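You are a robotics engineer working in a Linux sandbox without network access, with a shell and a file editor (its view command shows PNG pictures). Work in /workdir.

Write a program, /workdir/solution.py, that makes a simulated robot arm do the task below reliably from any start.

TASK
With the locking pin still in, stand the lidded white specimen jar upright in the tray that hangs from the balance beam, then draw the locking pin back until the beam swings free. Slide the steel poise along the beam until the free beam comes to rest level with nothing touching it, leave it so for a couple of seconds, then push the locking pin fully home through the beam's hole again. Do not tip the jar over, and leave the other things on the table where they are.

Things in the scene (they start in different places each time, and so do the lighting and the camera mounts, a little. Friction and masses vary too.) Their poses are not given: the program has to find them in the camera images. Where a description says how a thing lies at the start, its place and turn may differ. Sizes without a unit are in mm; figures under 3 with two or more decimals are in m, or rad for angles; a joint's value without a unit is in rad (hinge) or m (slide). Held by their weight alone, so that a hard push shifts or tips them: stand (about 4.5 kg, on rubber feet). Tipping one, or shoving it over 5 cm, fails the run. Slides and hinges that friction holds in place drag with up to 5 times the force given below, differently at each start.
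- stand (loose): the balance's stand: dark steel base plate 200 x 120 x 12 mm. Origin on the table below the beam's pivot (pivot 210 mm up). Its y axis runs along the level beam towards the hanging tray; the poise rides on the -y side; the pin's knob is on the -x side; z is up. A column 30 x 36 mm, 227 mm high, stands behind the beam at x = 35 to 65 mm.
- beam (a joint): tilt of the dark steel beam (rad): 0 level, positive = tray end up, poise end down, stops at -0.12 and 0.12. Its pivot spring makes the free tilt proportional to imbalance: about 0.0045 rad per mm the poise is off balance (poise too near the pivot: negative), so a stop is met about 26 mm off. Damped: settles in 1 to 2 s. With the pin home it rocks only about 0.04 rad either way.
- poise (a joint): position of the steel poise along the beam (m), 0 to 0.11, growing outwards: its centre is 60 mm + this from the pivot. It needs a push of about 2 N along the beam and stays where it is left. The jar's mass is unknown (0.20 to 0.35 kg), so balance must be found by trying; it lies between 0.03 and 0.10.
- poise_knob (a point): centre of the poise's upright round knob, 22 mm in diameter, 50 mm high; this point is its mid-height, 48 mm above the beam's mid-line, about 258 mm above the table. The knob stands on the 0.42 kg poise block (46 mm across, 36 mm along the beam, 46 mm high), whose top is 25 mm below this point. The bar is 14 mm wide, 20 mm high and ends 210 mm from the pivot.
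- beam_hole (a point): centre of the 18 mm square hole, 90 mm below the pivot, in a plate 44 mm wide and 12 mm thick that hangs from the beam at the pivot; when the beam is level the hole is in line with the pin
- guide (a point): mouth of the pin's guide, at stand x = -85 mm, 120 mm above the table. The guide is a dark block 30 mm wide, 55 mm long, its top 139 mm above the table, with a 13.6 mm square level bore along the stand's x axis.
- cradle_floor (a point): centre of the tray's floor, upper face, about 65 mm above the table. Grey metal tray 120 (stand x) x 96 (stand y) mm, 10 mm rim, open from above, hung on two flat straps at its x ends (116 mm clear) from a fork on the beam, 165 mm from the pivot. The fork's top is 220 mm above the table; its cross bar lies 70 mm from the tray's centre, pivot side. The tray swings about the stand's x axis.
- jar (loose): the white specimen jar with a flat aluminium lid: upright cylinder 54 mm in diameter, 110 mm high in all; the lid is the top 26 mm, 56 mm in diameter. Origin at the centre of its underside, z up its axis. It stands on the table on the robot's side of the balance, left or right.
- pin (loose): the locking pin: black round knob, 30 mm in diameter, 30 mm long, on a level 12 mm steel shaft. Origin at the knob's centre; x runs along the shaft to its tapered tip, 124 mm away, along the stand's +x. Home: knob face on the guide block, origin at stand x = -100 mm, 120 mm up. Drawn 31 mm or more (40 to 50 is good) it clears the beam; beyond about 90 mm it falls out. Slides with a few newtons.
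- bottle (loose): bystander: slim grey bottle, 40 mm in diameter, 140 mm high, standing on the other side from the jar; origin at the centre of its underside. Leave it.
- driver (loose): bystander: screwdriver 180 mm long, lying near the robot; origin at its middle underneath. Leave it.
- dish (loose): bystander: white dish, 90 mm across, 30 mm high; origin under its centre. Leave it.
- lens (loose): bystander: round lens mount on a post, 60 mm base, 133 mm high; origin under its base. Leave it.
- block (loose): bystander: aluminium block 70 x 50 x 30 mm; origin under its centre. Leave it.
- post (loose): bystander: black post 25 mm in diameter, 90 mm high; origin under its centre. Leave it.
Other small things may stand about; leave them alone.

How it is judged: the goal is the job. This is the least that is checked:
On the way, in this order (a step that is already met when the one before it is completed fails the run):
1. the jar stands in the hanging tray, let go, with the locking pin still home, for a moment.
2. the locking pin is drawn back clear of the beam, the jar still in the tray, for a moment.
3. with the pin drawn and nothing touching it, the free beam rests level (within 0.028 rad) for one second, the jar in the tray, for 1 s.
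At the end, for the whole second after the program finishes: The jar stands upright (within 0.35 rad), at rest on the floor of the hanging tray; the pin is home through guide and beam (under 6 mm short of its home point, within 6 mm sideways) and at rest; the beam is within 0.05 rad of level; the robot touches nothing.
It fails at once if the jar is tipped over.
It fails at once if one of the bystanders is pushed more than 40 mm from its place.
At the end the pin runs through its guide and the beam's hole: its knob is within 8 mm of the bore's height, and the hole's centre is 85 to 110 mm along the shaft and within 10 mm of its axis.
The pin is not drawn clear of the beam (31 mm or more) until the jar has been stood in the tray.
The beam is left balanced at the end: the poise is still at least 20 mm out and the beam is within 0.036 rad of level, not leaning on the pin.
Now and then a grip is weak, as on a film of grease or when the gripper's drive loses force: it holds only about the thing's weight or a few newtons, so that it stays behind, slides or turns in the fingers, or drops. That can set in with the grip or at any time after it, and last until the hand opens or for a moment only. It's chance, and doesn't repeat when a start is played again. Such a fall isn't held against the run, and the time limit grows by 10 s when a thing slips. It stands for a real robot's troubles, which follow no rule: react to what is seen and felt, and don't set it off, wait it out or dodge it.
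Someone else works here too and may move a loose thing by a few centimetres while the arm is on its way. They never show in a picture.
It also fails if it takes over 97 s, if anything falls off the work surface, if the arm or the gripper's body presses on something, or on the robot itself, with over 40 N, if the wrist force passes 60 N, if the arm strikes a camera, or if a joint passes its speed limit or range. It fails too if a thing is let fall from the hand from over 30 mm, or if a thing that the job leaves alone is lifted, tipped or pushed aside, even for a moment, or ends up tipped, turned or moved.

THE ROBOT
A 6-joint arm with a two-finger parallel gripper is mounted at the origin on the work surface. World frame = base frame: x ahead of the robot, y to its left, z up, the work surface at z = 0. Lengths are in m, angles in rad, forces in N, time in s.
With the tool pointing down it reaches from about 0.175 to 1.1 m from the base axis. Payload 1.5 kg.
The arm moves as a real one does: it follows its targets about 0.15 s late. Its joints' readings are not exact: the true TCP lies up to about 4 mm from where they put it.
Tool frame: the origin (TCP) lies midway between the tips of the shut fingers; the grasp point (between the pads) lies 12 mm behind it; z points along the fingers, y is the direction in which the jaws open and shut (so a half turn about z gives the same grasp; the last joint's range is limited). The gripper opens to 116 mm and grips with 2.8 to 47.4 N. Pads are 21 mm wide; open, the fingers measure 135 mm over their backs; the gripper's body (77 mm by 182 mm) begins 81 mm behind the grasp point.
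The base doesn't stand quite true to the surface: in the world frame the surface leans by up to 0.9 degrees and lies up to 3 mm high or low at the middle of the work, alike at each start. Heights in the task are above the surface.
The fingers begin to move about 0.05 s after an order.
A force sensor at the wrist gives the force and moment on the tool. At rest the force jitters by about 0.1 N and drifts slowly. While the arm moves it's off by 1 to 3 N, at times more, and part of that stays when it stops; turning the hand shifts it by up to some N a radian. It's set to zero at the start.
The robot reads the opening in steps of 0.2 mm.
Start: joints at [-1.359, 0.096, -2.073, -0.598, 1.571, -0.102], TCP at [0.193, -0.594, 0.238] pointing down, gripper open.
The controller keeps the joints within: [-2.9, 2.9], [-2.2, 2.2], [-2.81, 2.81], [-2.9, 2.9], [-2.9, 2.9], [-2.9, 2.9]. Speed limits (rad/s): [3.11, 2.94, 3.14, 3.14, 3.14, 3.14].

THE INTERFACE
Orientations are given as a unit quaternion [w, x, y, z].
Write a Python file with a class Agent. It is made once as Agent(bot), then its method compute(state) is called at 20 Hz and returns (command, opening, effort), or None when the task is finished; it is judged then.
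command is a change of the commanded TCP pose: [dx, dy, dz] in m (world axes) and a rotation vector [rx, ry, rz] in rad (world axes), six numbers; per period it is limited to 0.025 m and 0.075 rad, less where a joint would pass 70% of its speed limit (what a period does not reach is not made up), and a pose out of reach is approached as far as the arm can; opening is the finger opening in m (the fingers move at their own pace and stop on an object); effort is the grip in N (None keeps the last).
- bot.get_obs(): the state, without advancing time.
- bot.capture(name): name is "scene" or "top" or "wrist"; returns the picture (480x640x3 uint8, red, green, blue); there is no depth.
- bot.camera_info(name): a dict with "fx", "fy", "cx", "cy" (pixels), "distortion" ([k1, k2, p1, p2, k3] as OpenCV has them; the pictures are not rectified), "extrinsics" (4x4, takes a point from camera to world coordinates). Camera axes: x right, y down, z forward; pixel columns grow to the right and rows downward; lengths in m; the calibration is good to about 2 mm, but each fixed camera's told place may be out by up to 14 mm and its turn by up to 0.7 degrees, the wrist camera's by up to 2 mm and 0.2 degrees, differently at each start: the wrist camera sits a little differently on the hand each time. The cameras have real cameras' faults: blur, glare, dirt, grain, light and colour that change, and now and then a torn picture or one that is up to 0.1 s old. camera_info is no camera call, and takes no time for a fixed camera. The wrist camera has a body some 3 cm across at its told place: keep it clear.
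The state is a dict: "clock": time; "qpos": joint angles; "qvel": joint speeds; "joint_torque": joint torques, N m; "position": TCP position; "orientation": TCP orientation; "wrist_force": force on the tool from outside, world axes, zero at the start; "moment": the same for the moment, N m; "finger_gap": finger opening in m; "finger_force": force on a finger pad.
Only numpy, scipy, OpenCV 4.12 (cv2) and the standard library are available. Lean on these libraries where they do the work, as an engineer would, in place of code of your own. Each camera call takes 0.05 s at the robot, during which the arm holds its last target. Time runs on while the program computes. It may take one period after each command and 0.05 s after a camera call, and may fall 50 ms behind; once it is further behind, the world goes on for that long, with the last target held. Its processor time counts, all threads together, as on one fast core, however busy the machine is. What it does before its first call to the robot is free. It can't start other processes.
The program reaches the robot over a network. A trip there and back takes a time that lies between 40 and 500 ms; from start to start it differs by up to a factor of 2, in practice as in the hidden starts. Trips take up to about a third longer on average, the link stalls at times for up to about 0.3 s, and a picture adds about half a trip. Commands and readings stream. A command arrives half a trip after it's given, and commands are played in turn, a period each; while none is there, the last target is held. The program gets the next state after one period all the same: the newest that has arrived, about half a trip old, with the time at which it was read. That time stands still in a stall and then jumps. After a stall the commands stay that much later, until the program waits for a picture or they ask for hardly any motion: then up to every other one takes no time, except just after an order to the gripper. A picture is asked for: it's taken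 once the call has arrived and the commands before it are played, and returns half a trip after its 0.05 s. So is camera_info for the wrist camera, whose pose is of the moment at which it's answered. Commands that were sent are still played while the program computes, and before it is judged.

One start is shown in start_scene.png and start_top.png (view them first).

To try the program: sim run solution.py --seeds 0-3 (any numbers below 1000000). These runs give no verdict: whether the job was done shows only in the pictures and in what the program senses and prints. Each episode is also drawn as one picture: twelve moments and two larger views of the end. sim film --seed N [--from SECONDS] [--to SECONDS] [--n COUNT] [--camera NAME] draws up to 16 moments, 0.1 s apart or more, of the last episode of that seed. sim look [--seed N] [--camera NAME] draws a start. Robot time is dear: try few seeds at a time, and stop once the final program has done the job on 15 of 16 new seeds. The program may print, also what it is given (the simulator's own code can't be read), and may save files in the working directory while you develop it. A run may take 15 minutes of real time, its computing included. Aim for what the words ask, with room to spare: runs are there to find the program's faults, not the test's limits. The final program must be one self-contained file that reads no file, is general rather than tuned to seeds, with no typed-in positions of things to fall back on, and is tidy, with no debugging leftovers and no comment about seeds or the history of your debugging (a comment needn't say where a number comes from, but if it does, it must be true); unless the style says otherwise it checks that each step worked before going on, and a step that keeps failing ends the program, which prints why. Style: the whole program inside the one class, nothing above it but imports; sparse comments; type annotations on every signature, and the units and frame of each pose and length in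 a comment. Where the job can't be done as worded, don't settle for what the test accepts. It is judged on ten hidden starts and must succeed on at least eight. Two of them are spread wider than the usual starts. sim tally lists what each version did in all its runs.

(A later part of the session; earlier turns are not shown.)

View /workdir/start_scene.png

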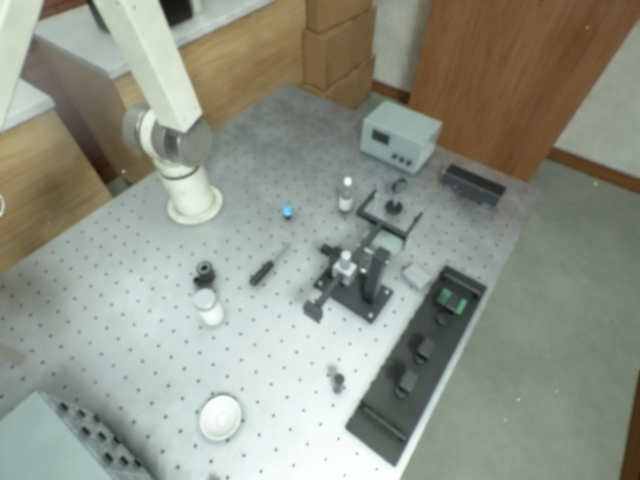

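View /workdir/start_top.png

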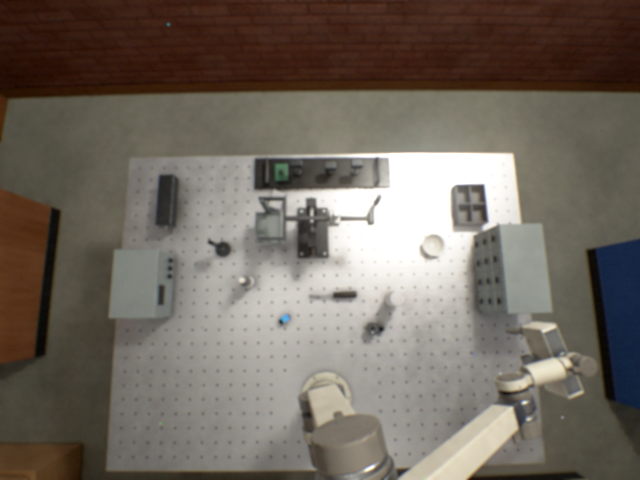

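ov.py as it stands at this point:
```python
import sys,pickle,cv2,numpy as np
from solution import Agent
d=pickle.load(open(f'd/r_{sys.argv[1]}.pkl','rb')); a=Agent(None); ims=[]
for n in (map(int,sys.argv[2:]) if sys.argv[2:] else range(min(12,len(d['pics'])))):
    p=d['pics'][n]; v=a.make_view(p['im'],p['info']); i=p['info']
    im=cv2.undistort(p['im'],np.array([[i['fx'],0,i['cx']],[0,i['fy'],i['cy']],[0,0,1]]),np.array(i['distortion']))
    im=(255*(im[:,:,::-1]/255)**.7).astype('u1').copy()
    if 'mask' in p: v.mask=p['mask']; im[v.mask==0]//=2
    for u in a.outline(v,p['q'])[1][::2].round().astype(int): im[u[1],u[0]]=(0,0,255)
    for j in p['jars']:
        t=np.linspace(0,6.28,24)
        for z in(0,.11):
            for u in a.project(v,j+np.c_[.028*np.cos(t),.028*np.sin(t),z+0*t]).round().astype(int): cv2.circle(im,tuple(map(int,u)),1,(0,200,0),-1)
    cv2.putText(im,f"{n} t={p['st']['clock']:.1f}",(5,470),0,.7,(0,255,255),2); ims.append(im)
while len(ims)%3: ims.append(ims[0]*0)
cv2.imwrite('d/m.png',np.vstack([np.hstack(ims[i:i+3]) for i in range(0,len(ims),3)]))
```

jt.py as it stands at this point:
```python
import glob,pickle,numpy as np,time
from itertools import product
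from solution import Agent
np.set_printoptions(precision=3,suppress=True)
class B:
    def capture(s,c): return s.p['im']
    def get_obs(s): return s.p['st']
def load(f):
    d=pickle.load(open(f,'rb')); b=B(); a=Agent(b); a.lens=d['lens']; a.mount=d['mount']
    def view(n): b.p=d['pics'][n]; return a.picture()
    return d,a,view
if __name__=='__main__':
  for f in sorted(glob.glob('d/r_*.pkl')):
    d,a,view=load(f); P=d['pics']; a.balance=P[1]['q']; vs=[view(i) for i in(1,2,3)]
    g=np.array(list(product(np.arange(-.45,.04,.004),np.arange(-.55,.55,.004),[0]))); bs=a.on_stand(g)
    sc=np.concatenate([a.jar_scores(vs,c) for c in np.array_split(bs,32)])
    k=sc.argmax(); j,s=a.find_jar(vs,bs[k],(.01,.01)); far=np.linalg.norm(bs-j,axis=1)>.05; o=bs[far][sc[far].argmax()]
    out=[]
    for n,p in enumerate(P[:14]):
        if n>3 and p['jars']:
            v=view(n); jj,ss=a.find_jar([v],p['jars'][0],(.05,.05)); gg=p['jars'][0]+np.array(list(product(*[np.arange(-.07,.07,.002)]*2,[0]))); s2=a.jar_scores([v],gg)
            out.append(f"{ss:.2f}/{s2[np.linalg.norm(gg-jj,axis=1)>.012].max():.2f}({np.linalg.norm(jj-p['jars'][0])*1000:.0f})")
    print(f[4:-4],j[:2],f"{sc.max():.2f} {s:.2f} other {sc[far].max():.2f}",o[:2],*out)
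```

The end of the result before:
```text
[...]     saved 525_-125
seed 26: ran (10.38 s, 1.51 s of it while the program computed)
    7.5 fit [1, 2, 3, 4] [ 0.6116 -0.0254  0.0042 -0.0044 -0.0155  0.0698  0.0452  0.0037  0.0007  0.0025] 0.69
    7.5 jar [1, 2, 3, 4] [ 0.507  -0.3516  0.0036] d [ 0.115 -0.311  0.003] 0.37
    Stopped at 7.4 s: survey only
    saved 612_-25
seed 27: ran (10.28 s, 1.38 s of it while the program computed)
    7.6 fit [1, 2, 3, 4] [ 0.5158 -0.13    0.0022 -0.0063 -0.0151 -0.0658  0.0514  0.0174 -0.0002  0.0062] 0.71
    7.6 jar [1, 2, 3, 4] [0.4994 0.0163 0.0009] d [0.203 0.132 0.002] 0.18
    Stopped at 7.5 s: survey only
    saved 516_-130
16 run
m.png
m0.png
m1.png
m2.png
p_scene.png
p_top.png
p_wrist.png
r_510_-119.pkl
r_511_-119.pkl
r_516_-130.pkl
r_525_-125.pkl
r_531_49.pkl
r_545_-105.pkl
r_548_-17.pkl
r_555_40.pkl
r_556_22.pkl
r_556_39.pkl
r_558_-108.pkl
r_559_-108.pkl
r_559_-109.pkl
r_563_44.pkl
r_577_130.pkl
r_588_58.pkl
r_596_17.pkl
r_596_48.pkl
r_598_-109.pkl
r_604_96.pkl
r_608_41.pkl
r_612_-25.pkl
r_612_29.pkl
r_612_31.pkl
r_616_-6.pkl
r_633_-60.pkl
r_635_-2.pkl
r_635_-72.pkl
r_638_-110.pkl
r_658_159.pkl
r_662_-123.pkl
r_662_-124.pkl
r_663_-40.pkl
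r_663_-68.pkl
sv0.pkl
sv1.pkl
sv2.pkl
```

```bash
cd /workdir; python3 ov.py 516_-130 0 1 2 3 4; cp d/m.png d/m0.png; python3 ov.py 548_-17 2 3 4;cp d/m.png d/m1.png; python3 ov.py 612_29 2 3 4; python3 -c "
import cv2,numpy as np
cv2.imwrite('d/m.png',np.vstack([cv2.imread('d/m0.png'),cv2.imread('d/m1.png'),cv2.imread('d/m.png')]))"
```

View /workdir/d/m.png

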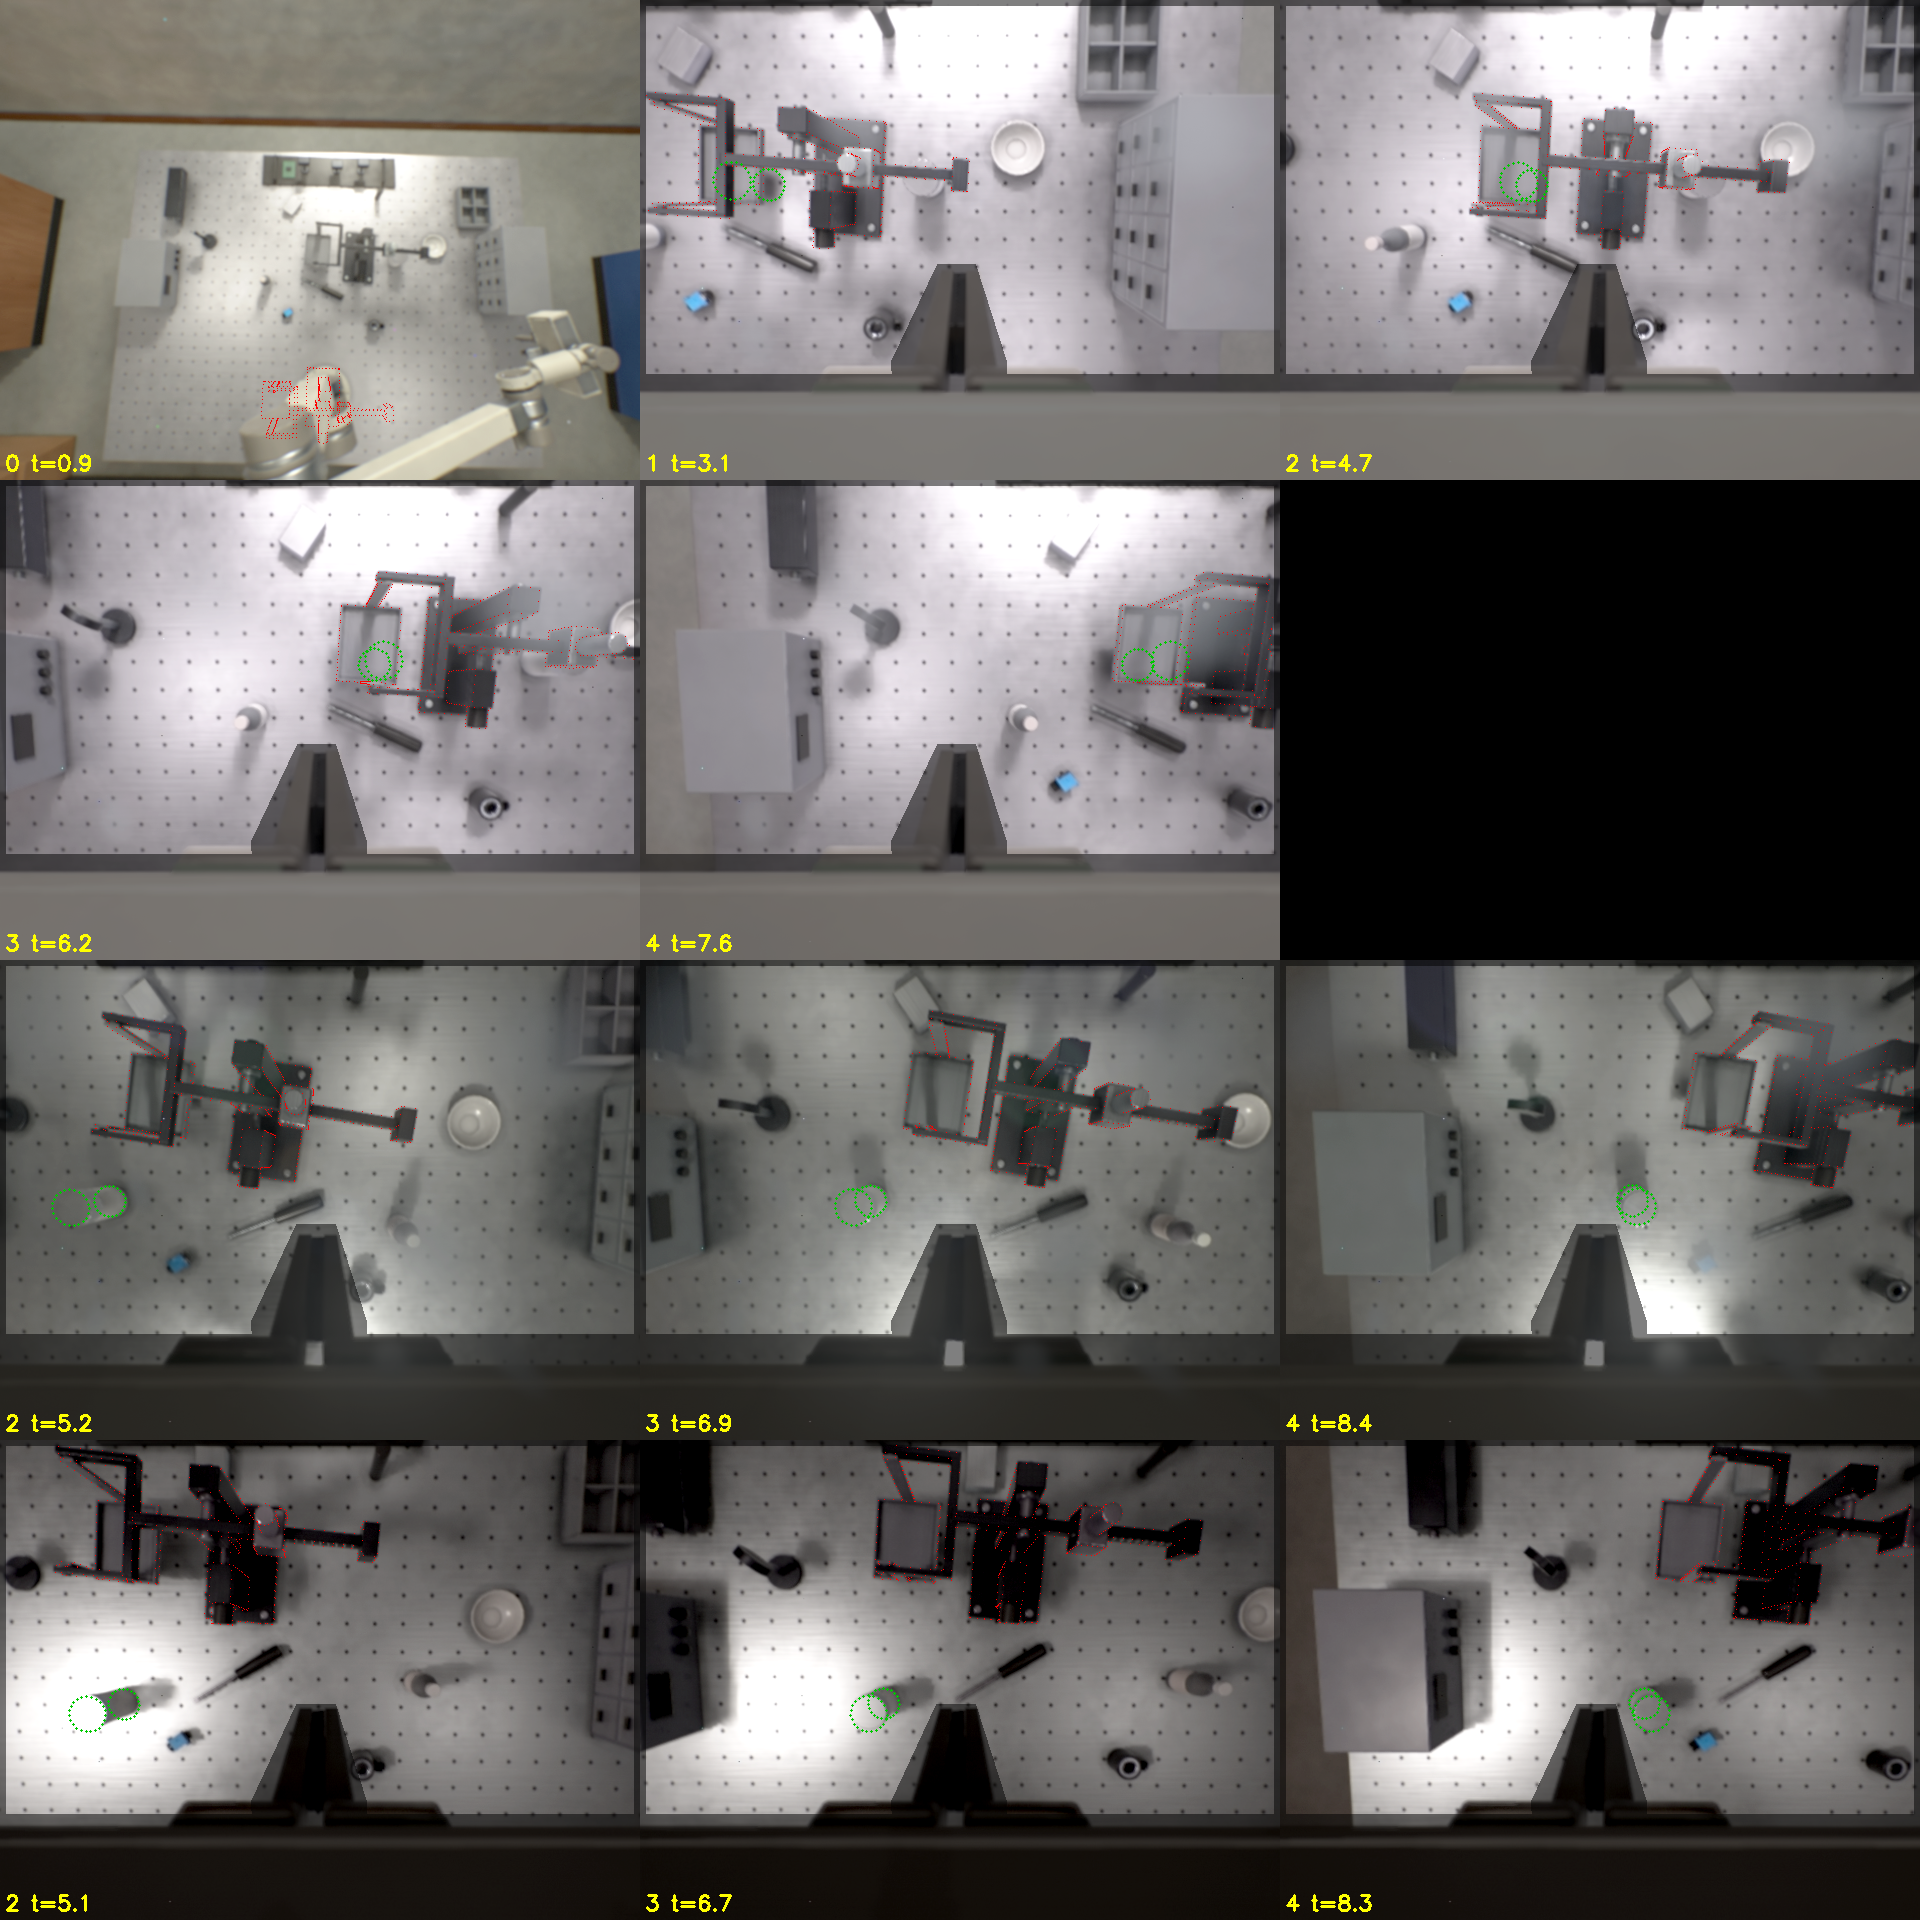

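```bash
cd /workdir; cat > jt2.py <<'E'
from jt import *
import cv2,sys
def hide(a,v):
    R,t=a.frames(a.balance)
    for i,(n,(b,_,_)) in enumerate(a.PARTS.items()):
        c=a.middles[i]+np.array(list(product((-1,1),repeat=3)))*(a.halves[i]+.003)
        if n!='base': cv2.fillConvexPoly(v.mask,cv2.convexHull(a.project(v,c@R[b].T+t[b]).astype('i4')),0)
def field(v,sig,eps,k):
    soft=np.log(cv2.GaussianBlur(v.grey,(0,0),sig)+20); gx,gy=cv2.Sobel(soft,-1,1,0)/8,cv2.Sobel(soft,-1,0,1)/8
    v.edges=np.dstack([gx*gx-gy*gy,2*gx*gy])/(cv2.dilate(gx*gx+gy*gy,np.ones((k,k),'u1'))+eps**2)[...,None]
def parts(a,views,bases,rl=.028):
    rim=[(x,rl,.11) for x in np.linspace(0,2*np.pi,28,endpoint=False)]
    arcs=[(x,r,z) for r,z in((.027,0),(.028,.084)) for x in np.linspace(-1.1,1.1,7)]
    fl=[(x,.027,z) for x in(-1.5,1.5) for z in np.linspace(.01,.1,7)]
    angle,radius,height=np.array(rim+arcs+fl).T; up=np.arange(56)>=42; out=[]
    for v in views:
        f=np.arctan2(v.eye[1]-bases[:,1],v.eye[0]-bases[:,0])[:,None]+angle; c,s=np.cos(f),np.sin(f)
        P=bases[:,None]+np.dstack([radius*c,radius*s,height+0*c]); T=np.where(up[:,None],[0,0,1],np.dstack([-s,c,0*c]))
        px=a.project(v,P); al=a.project(v,P+.001*T)-px
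        o=[a.edge_evidence(v,px[:,sl],al[:,sl]) for sl in(slice(0,28),slice(28,35),slice(35,42),slice(42,56))]
        ins=a.project(v,.6*P[:,:28:2]+.4*(bases+[0,0,.11])[:,None]); m=a.sample(v.mask,ins)
        pale=((a.sample(v.pale,ins)*m).sum(1)+.5)/(m.sum(1)+.5)
        busy=(np.linalg.norm(a.sample(v.edges,ins),axis=2)*m).sum(1)/(m.sum(1)+.5)
        out.append(np.c_[np.array(o)[:,0].T,np.array(o)[:,1].T,pale,busy])
    return np.array(out)
if __name__=='__main__':
  res=[]
  for f in sorted(glob.glob('d/r_*.pkl')):
    d,a,view=load(f); P=d['pics']
    if len(P)!=5: continue
    a.balance=P[1]['q']; vs=[view(i) for i in(1,2,3,4)]
    for v in vs: hide(a,v)
    g=np.array(list(product(np.arange(-.45,.06,.003),np.arange(-.55,.55,.003),[0]))); bs=a.on_stand(g)
    true=P[1]['jars'][0] if '516' not in f else a.on_stand([-.015,-.15,0])
    near=np.linalg.norm(bs-true,axis=1)<(.02 if '516' in f else .006); far=np.linalg.norm(bs-true,axis=1)>.05
    row=[]
    for par in((.8,.008,5),(.4,.01,3),(.8,.012,1),(.8,.005,3)):
        for v in vs: field(v,*par)
        X=np.concatenate([parts(a,vs,c) for c in np.array_split(bs,64)],1)
        for w,usep in(((1,1,1,1),1),((1,1,1,1),0),((1,1,0,1),1),((1,1,0,.5),1)):
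            w=np.array(w);tot=((X[...,:4]@w)*(X[...,8] if usep else 1)).sum(0);cnt=(X[...,4:8]@w).sum(0);N=w@[28,7,7,14]*4
            sc=tot/np.sqrt(np.maximum(cnt,.25*N)*N*.75); row.append(sc[near].max()/sc[far].max())
            if len(row)==1: print(f,g[near][sc[near].argmax()],sc[near].max().round(2),sc[far].max().round(2),bs[far][sc[far].argmax()])
    res.append(row)
  np.set_printoptions(precision=2,linewidth=200);print(np.array(res));print(np.min(res,0));print(np.mean(res,0))
E
OMP_NUM_THREADS=1 python3 jt2.py
```

```text
d/r_516_-130.pkl [-0.003 -0.139  0.   ] 0.25 0.19 [ 0.438 -0.123  0.001]
d/r_525_-125.pkl [-0.141  0.362  0.   ] 0.39 0.18 [ 0.402 -0.249  0.002]
d/r_545_-105.pkl [-0.06  -0.166  0.   ] 0.34 0.21 [ 0.551 -0.241  0.004]
d/r_548_-17.pkl [-0.192  0.266  0.   ] 0.23 0.18 [ 0.536 -0.347  0.004]
d/r_556_39.pkl [-0.249  0.221  0.   ] 0.31 0.21 [ 0.542 -0.389  0.005]
d/r_558_-108.pkl [-0.177  0.278  0.   ] 0.29 0.17 [ 0.447 -0.339  0.003]
d/r_577_130.pkl [-0.009 -0.427  0.   ] 0.31 0.24 [0.44  0.252 0.   ]
d/r_596_17.pkl [-0.252  0.374  0.   ] 0.41 0.19 [ 0.558 -0.436  0.006]
d/r_598_-109.pkl [-0.171  0.305  0.   ] 0.38 0.19 [ 0.53  -0.341  0.004]
d/r_612_-25.pkl [-0.126 -0.319  0.   ] 0.34 0.18 [0.608 0.109 0.004]
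d/r_612_29.pkl [-0.27   0.203  0.   ] 0.28 0.22 [ 0.507 -0.4    0.005]
d/r_616_-6.pkl [-0.39   0.278  0.   ] 0.31 0.2 [ 0.443 -0.237  0.004]
d/r_635_-72.pkl [-0.309  0.254  0.   ] 0.35 0.18 [ 0.592 -0.389  0.005]
d/r_638_-110.pkl [-0.18   0.419  0.   ] 0.31 0.21 [ 0.516 -0.414  0.006]
d/r_663_-40.pkl [-0.297  0.278  0.   ] 0.34 0.22 [ 0.596 -0.392  0.008]
d/r_663_-68.pkl [-0.288  0.416  0.   ] 0.27 0.22 [ 0.55  -0.367  0.005]
[[1.31 1.31 1.29 1.44 1.37 1.36 1.3  1.42 1.33 1.31 1.21 1.2  1.27 1.23 1.21 1.35]
 [2.15 1.62 2.08 2.32 2.21 1.84 2.28 2.17 2.05 1.86 2.17 2.04 2.19 1.73 2.05 2.18]
 [1.58 1.46 1.66 1.85 1.64 1.64 1.72 1.88 1.83 1.78 1.75 1.94 1.49 1.49 1.54 1.67]
 [1.32 1.05 1.35 1.34 1.21 1.03 1.17 1.19 1.27 0.95 1.22 1.27 1.22 1.06 1.17 1.21]
 [1.45 1.45 1.41 1.39 1.46 1.46 1.44 1.38 1.62 1.28 1.68 1.58 1.41 1.41 1.43 1.38]
 [1.65 1.5  1.52 1.39 1.64 1.51 1.51 1.34 1.43 1.29 1.38 1.3  1.47 1.35 1.38 1.29]
 [1.28 1.23 1.31 1.57 1.36 1.3  1.39 1.6  1.41 1.14 1.47 1.7  1.28 1.28 1.38 1.5 ]
 [2.14 1.89 2.   1.88 2.   1.88 1.93 1.83 1.75 1.51 1.7  1.67 1.87 1.87 1.76 1.67]
 [1.94 1.74 1.81 1.75 1.86 1.86 1.69 1.76 1.83 1.66 1.7  1.67 1.85 1.85 1.7  1.7 ]
 [1.91 1.88 1.68 1.85 2.08 1.87 1.75 1.94 2.1  1.77 1.97 1.9  1.96 1.78 1.7  1.84]
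 [1.28 1.28 1.26 1.18 1.31 1.31 1.29 1.19 1.5  1.24 1.57 1.41 1.19 1.17 1.19 1.13]
 [1.52 1.2  1.46 1.38 1.55 1.18 1.5  1.4  1.25 0.84 1.4  1.28 1.48 1.15 1.33 1.34]
 [1.96 1.86 1.77 1.59 1.93 1.74 1.81 1.64 1.59 1.58 1.58 1.47 1.91 1.74 1.74 1.57]
 [1.52 1.49 1.42 1.63 1.55 1.44 1.54 1.54 1.49 1.28 1.46 1.58 1.51 1.39 1.52 1.56]
 [1.54 1.49 1.58 1.59 1.61 1.56 1.54 1.56 1.58 1.4  1.51 1.45 1.55 1.47 1.5  1.52]
 [1.19 1.18 1.35 1.44 1.14 1.14 1.24 1.28 1.29 1.29 1.41 1.41 1.14 1.13 1.26 1.31]]
[1.19 1.05 1.26 1.18 1.14 1.03 1.17 1.19 1.25 0.84 1.21 1.2  1.14 1.06 1.17 1.13]
[1.61 1.48 1.56 1.6  1.62 1.51 1.57 1.57 1.58 1.39 1.57 1.55 1.55 1.44 1.49 1.51]
```

```bash
cd /workdir; cat > jt3.py <<'E'
from jt2 import *
np.set_printoptions(precision=2,linewidth=220)
res=[];names=[];close=[]
for f in sorted(glob.glob('d/r_*.pkl')):
    d,a,view=load(f); P=d['pics']; a.balance=P[1]['q']
    if len(P)!=5:
        for n,p in enumerate(P[:8]):
            if n>3 and p['jars'] :
                v=view(n); hide(a,v); gg=p['jars'][0]+np.array(list(product(*[np.arange(-.05,.05,.001)]*2,[0]))); X=parts(a,[v],gg)[0]; r=[]
                for lam in(0,.3,.6):
                    sc=(X[:,:4].sum(1)-lam*X[:,9]*X[:,4:8].sum(1))/56; k=sc.argmax(); r+=[sc[k],sc[np.linalg.norm(gg-gg[k],axis=1)>.012].max(),np.linalg.norm(gg[k]-p['jars'][0])*1000]
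                close.append(r)
        continue
    vs=[view(i) for i in(1,2,3,4)]
    for v in vs: hide(a,v)
    xs,ys=np.arange(-.45,.06,.003),np.arange(-.55,.55,.003)
    g=np.array(list(product(xs,ys,[0]))); bs=a.on_stand(g)
    true=P[1]['jars'][0] if '516' not in f else a.on_stand([-.003,-.139,0])
    near=np.linalg.norm(bs-true,axis=1)<.006; far=np.linalg.norm(bs-true,axis=1)>.05
    X=np.concatenate([parts(a,vs,c) for c in np.array_split(bs,64)],1); row=[];names=[]
    for lam in(0,.3,.6,1):
      for k in(1,2,3):
        cn=X[...,4:8].sum(-1); t=(X[...,:4].sum(-1)*X[...,8]-lam*X[...,9]*cn).astype('f4')
        t=sum(cv2.dilate(u.reshape(len(xs),-1),np.ones((k,k),'u1')).ravel() for u in t);N=224
        sc=t/np.sqrt(np.maximum(cn.sum(0),.25*N)*N*.75); row.append((sc[near].max(),sc[far].max()));names.append((lam,k))
    res.append(row)
res=np.array(res)
for i,n in enumerate(names): r=res[:,i]; print(n,'true',np.sort(r[:,0])[:4],'false',np.sort(r[:,1])[-4:],'ratio',np.sort(r[:,0]/r[:,1])[:4])
print(np.array(close))
E
OMP_NUM_THREADS=1 python3 jt3.py
```

```text
(0, 1) true [0.23 0.25 0.27 0.28] false [0.22 0.22 0.22 0.24] ratio [1.19 1.28 1.28 1.31]
(0, 2) true [0.26 0.26 0.29 0.31] false [0.23 0.23 0.24 0.25] ratio [1.13 1.22 1.3  1.33]
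(0, 3) true [0.26 0.27 0.3  0.31] false [0.25 0.25 0.26 0.26] ratio [1.08 1.14 1.29 1.29]
(0.3, 1) true [0.17 0.21 0.23 0.23] false [0.16 0.16 0.17 0.19] ratio [1.2  1.21 1.45 1.51]
(0.3, 2) true [0.2  0.24 0.25 0.25] false [0.18 0.19 0.19 0.23] ratio [1.05 1.13 1.37 1.51]
(0.3, 3) true [0.21 0.24 0.25 0.26] false [0.2  0.2  0.21 0.24] ratio [0.99 1.08 1.29 1.31]
(0.6, 1) true [0.11 0.14 0.14 0.19] false [0.15 0.15 0.16 0.19] ratio [0.8  1.1  1.28 1.32]
(0.6, 2) true [0.15 0.16 0.18 0.2 ] false [0.17 0.18 0.18 0.23] ratio [0.85 0.96 1.08 1.22]
(0.6, 3) true [0.16 0.16 0.19 0.2 ] false [0.19 0.2  0.2  0.24] ratio [0.81 0.9  0.98 1.  ]
(1, 1) true [0.01 0.04 0.06 0.11] false [0.15 0.15 0.15 0.19] ratio [0.12 0.26 0.58 0.84]
(1, 2) true [0.03 0.09 0.09 0.11] false [0.17 0.18 0.18 0.23] ratio [0.22 0.51 0.69 0.85]
(1, 3) true [0.05 0.09 0.1  0.12] false [0.19 0.2  0.2  0.24] ratio [0.33 0.47 0.57 0.8 ]
[[ 0.34  0.25  1.41  0.28  0.19  2.24  0.24  0.13  2.24]
 [ 0.36  0.21  1.    0.27  0.14  1.    0.18  0.08  1.  ]
 [ 0.42  0.24  1.    0.29  0.15  1.    0.18  0.07  0.  ]
 [ 0.34  0.25  1.    0.26  0.18  3.    0.23  0.12  2.24]
 [ 0.35  0.21  2.    0.27  0.15  1.41  0.2   0.09  1.41]
 [ 0.42  0.22  1.    0.31  0.14  1.    0.19  0.08  0.  ]
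 [ 0.37  0.24  1.    0.28  0.18  1.    0.18  0.13  1.  ]
 [ 0.37  0.2   0.    0.3   0.16  0.    0.23  0.12  0.  ]
 [ 0.45  0.27  1.    0.36  0.17  1.    0.28  0.11  1.  ]
 [ 0.33  0.28  0.    0.22  0.18  0.    0.1   0.1   0.  ]
 [ 0.37  0.27  0.    0.26  0.14  0.    0.15  0.06  0.  ]
 [ 0.35  0.22  0.    0.28  0.13  1.    0.22  0.09  1.  ]
 [ 0.28  0.23  2.24  0.18  0.16  3.61  0.13  0.1   4.12]
 [ 0.34  0.21  2.24  0.29  0.16  2.24  0.25  0.16  2.24]
 [ 0.28  0.17  1.    0.19  0.16  1.    0.15  0.13 53.71]
 [ 0.35  0.24  0.    0.3   0.15  0.    0.24  0.15  0.  ]
 [ 0.31  0.16  0.    0.23  0.16  0.    0.16  0.16 54.12]
 [ 0.36  0.18  1.    0.29  0.12  1.    0.23  0.09  1.  ]
 [ 0.4   0.17  0.    0.3   0.12  0.    0.21  0.1   0.  ]
 [ 0.44  0.17  0.    0.33  0.11  0.    0.22  0.09  0.  ]
 [ 0.37  0.18  0.    0.26  0.16  0.    0.15  0.14  0.  ]
 [ 0.38  0.19  0.    0.32  0.11  0.    0.27  0.05  0.  ]
 [ 0.35  0.21  0.    0.27  0.12  1.    0.19  0.09  1.  ]
 [ 0.35  0.26  0.    0.28  0.2   0.    0.2   0.14  0.  ]
 [ 0.34  0.25  1.    0.24  0.16  1.    0.13  0.11  1.41]
 [ 0.35  0.27  2.24  0.3   0.21  1.41  0.26  0.14  1.41]
 [ 0.36  0.28  1.41  0.32  0.2   6.32  0.28  0.14  6.32]
 [ 0.37  0.32  0.    0.26  0.24  0.    0.17  0.15 58.05]
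 [ 0.37  0.26  0.    0.24  0.18  0.    0.14  0.11 65.07]
 [ 0.42  0.24  0.    0.37  0.15  0.    0.31  0.08  0.  ]
 [ 0.35  0.29  0.    0.27  0.22  0.    0.19  0.16  0.  ]
 [ 0.37  0.23  2.24  0.27  0.14  2.24  0.17  0.06  2.24]
 [ 0.31  0.24  1.    0.19  0.15  1.    0.08  0.08  1.41]
 [ 0.38  0.29  0.    0.28  0.22  0.    0.17  0.15  0.  ]
 [ 0.25  0.24  0.    0.19  0.15  0.    0.14  0.08  1.  ]
 [ 0.27  0.19  2.24  0.17  0.11  0.    0.11  0.05  0.  ]
 [ 0.41  0.18  0.    0.31  0.12  0.    0.21  0.11  0.  ]
 [ 0.37  0.25  1.41  0.28  0.16  1.41  0.19  0.11  1.41]
 [ 0.38  0.21  2.    0.32  0.16  2.    0.27  0.13  2.  ]
 [ 0.35  0.22  1.    0.26  0.16  1.    0.18  0.08  5.1 ]
 [ 0.36  0.24  1.41  0.28  0.18  1.41  0.2   0.13  1.41]
 [ 0.38  0.21  1.    0.32  0.16  1.    0.25  0.12  1.  ]
 [ 0.36  0.22  0.    0.27  0.17  0.    0.18  0.13  0.  ]]
```

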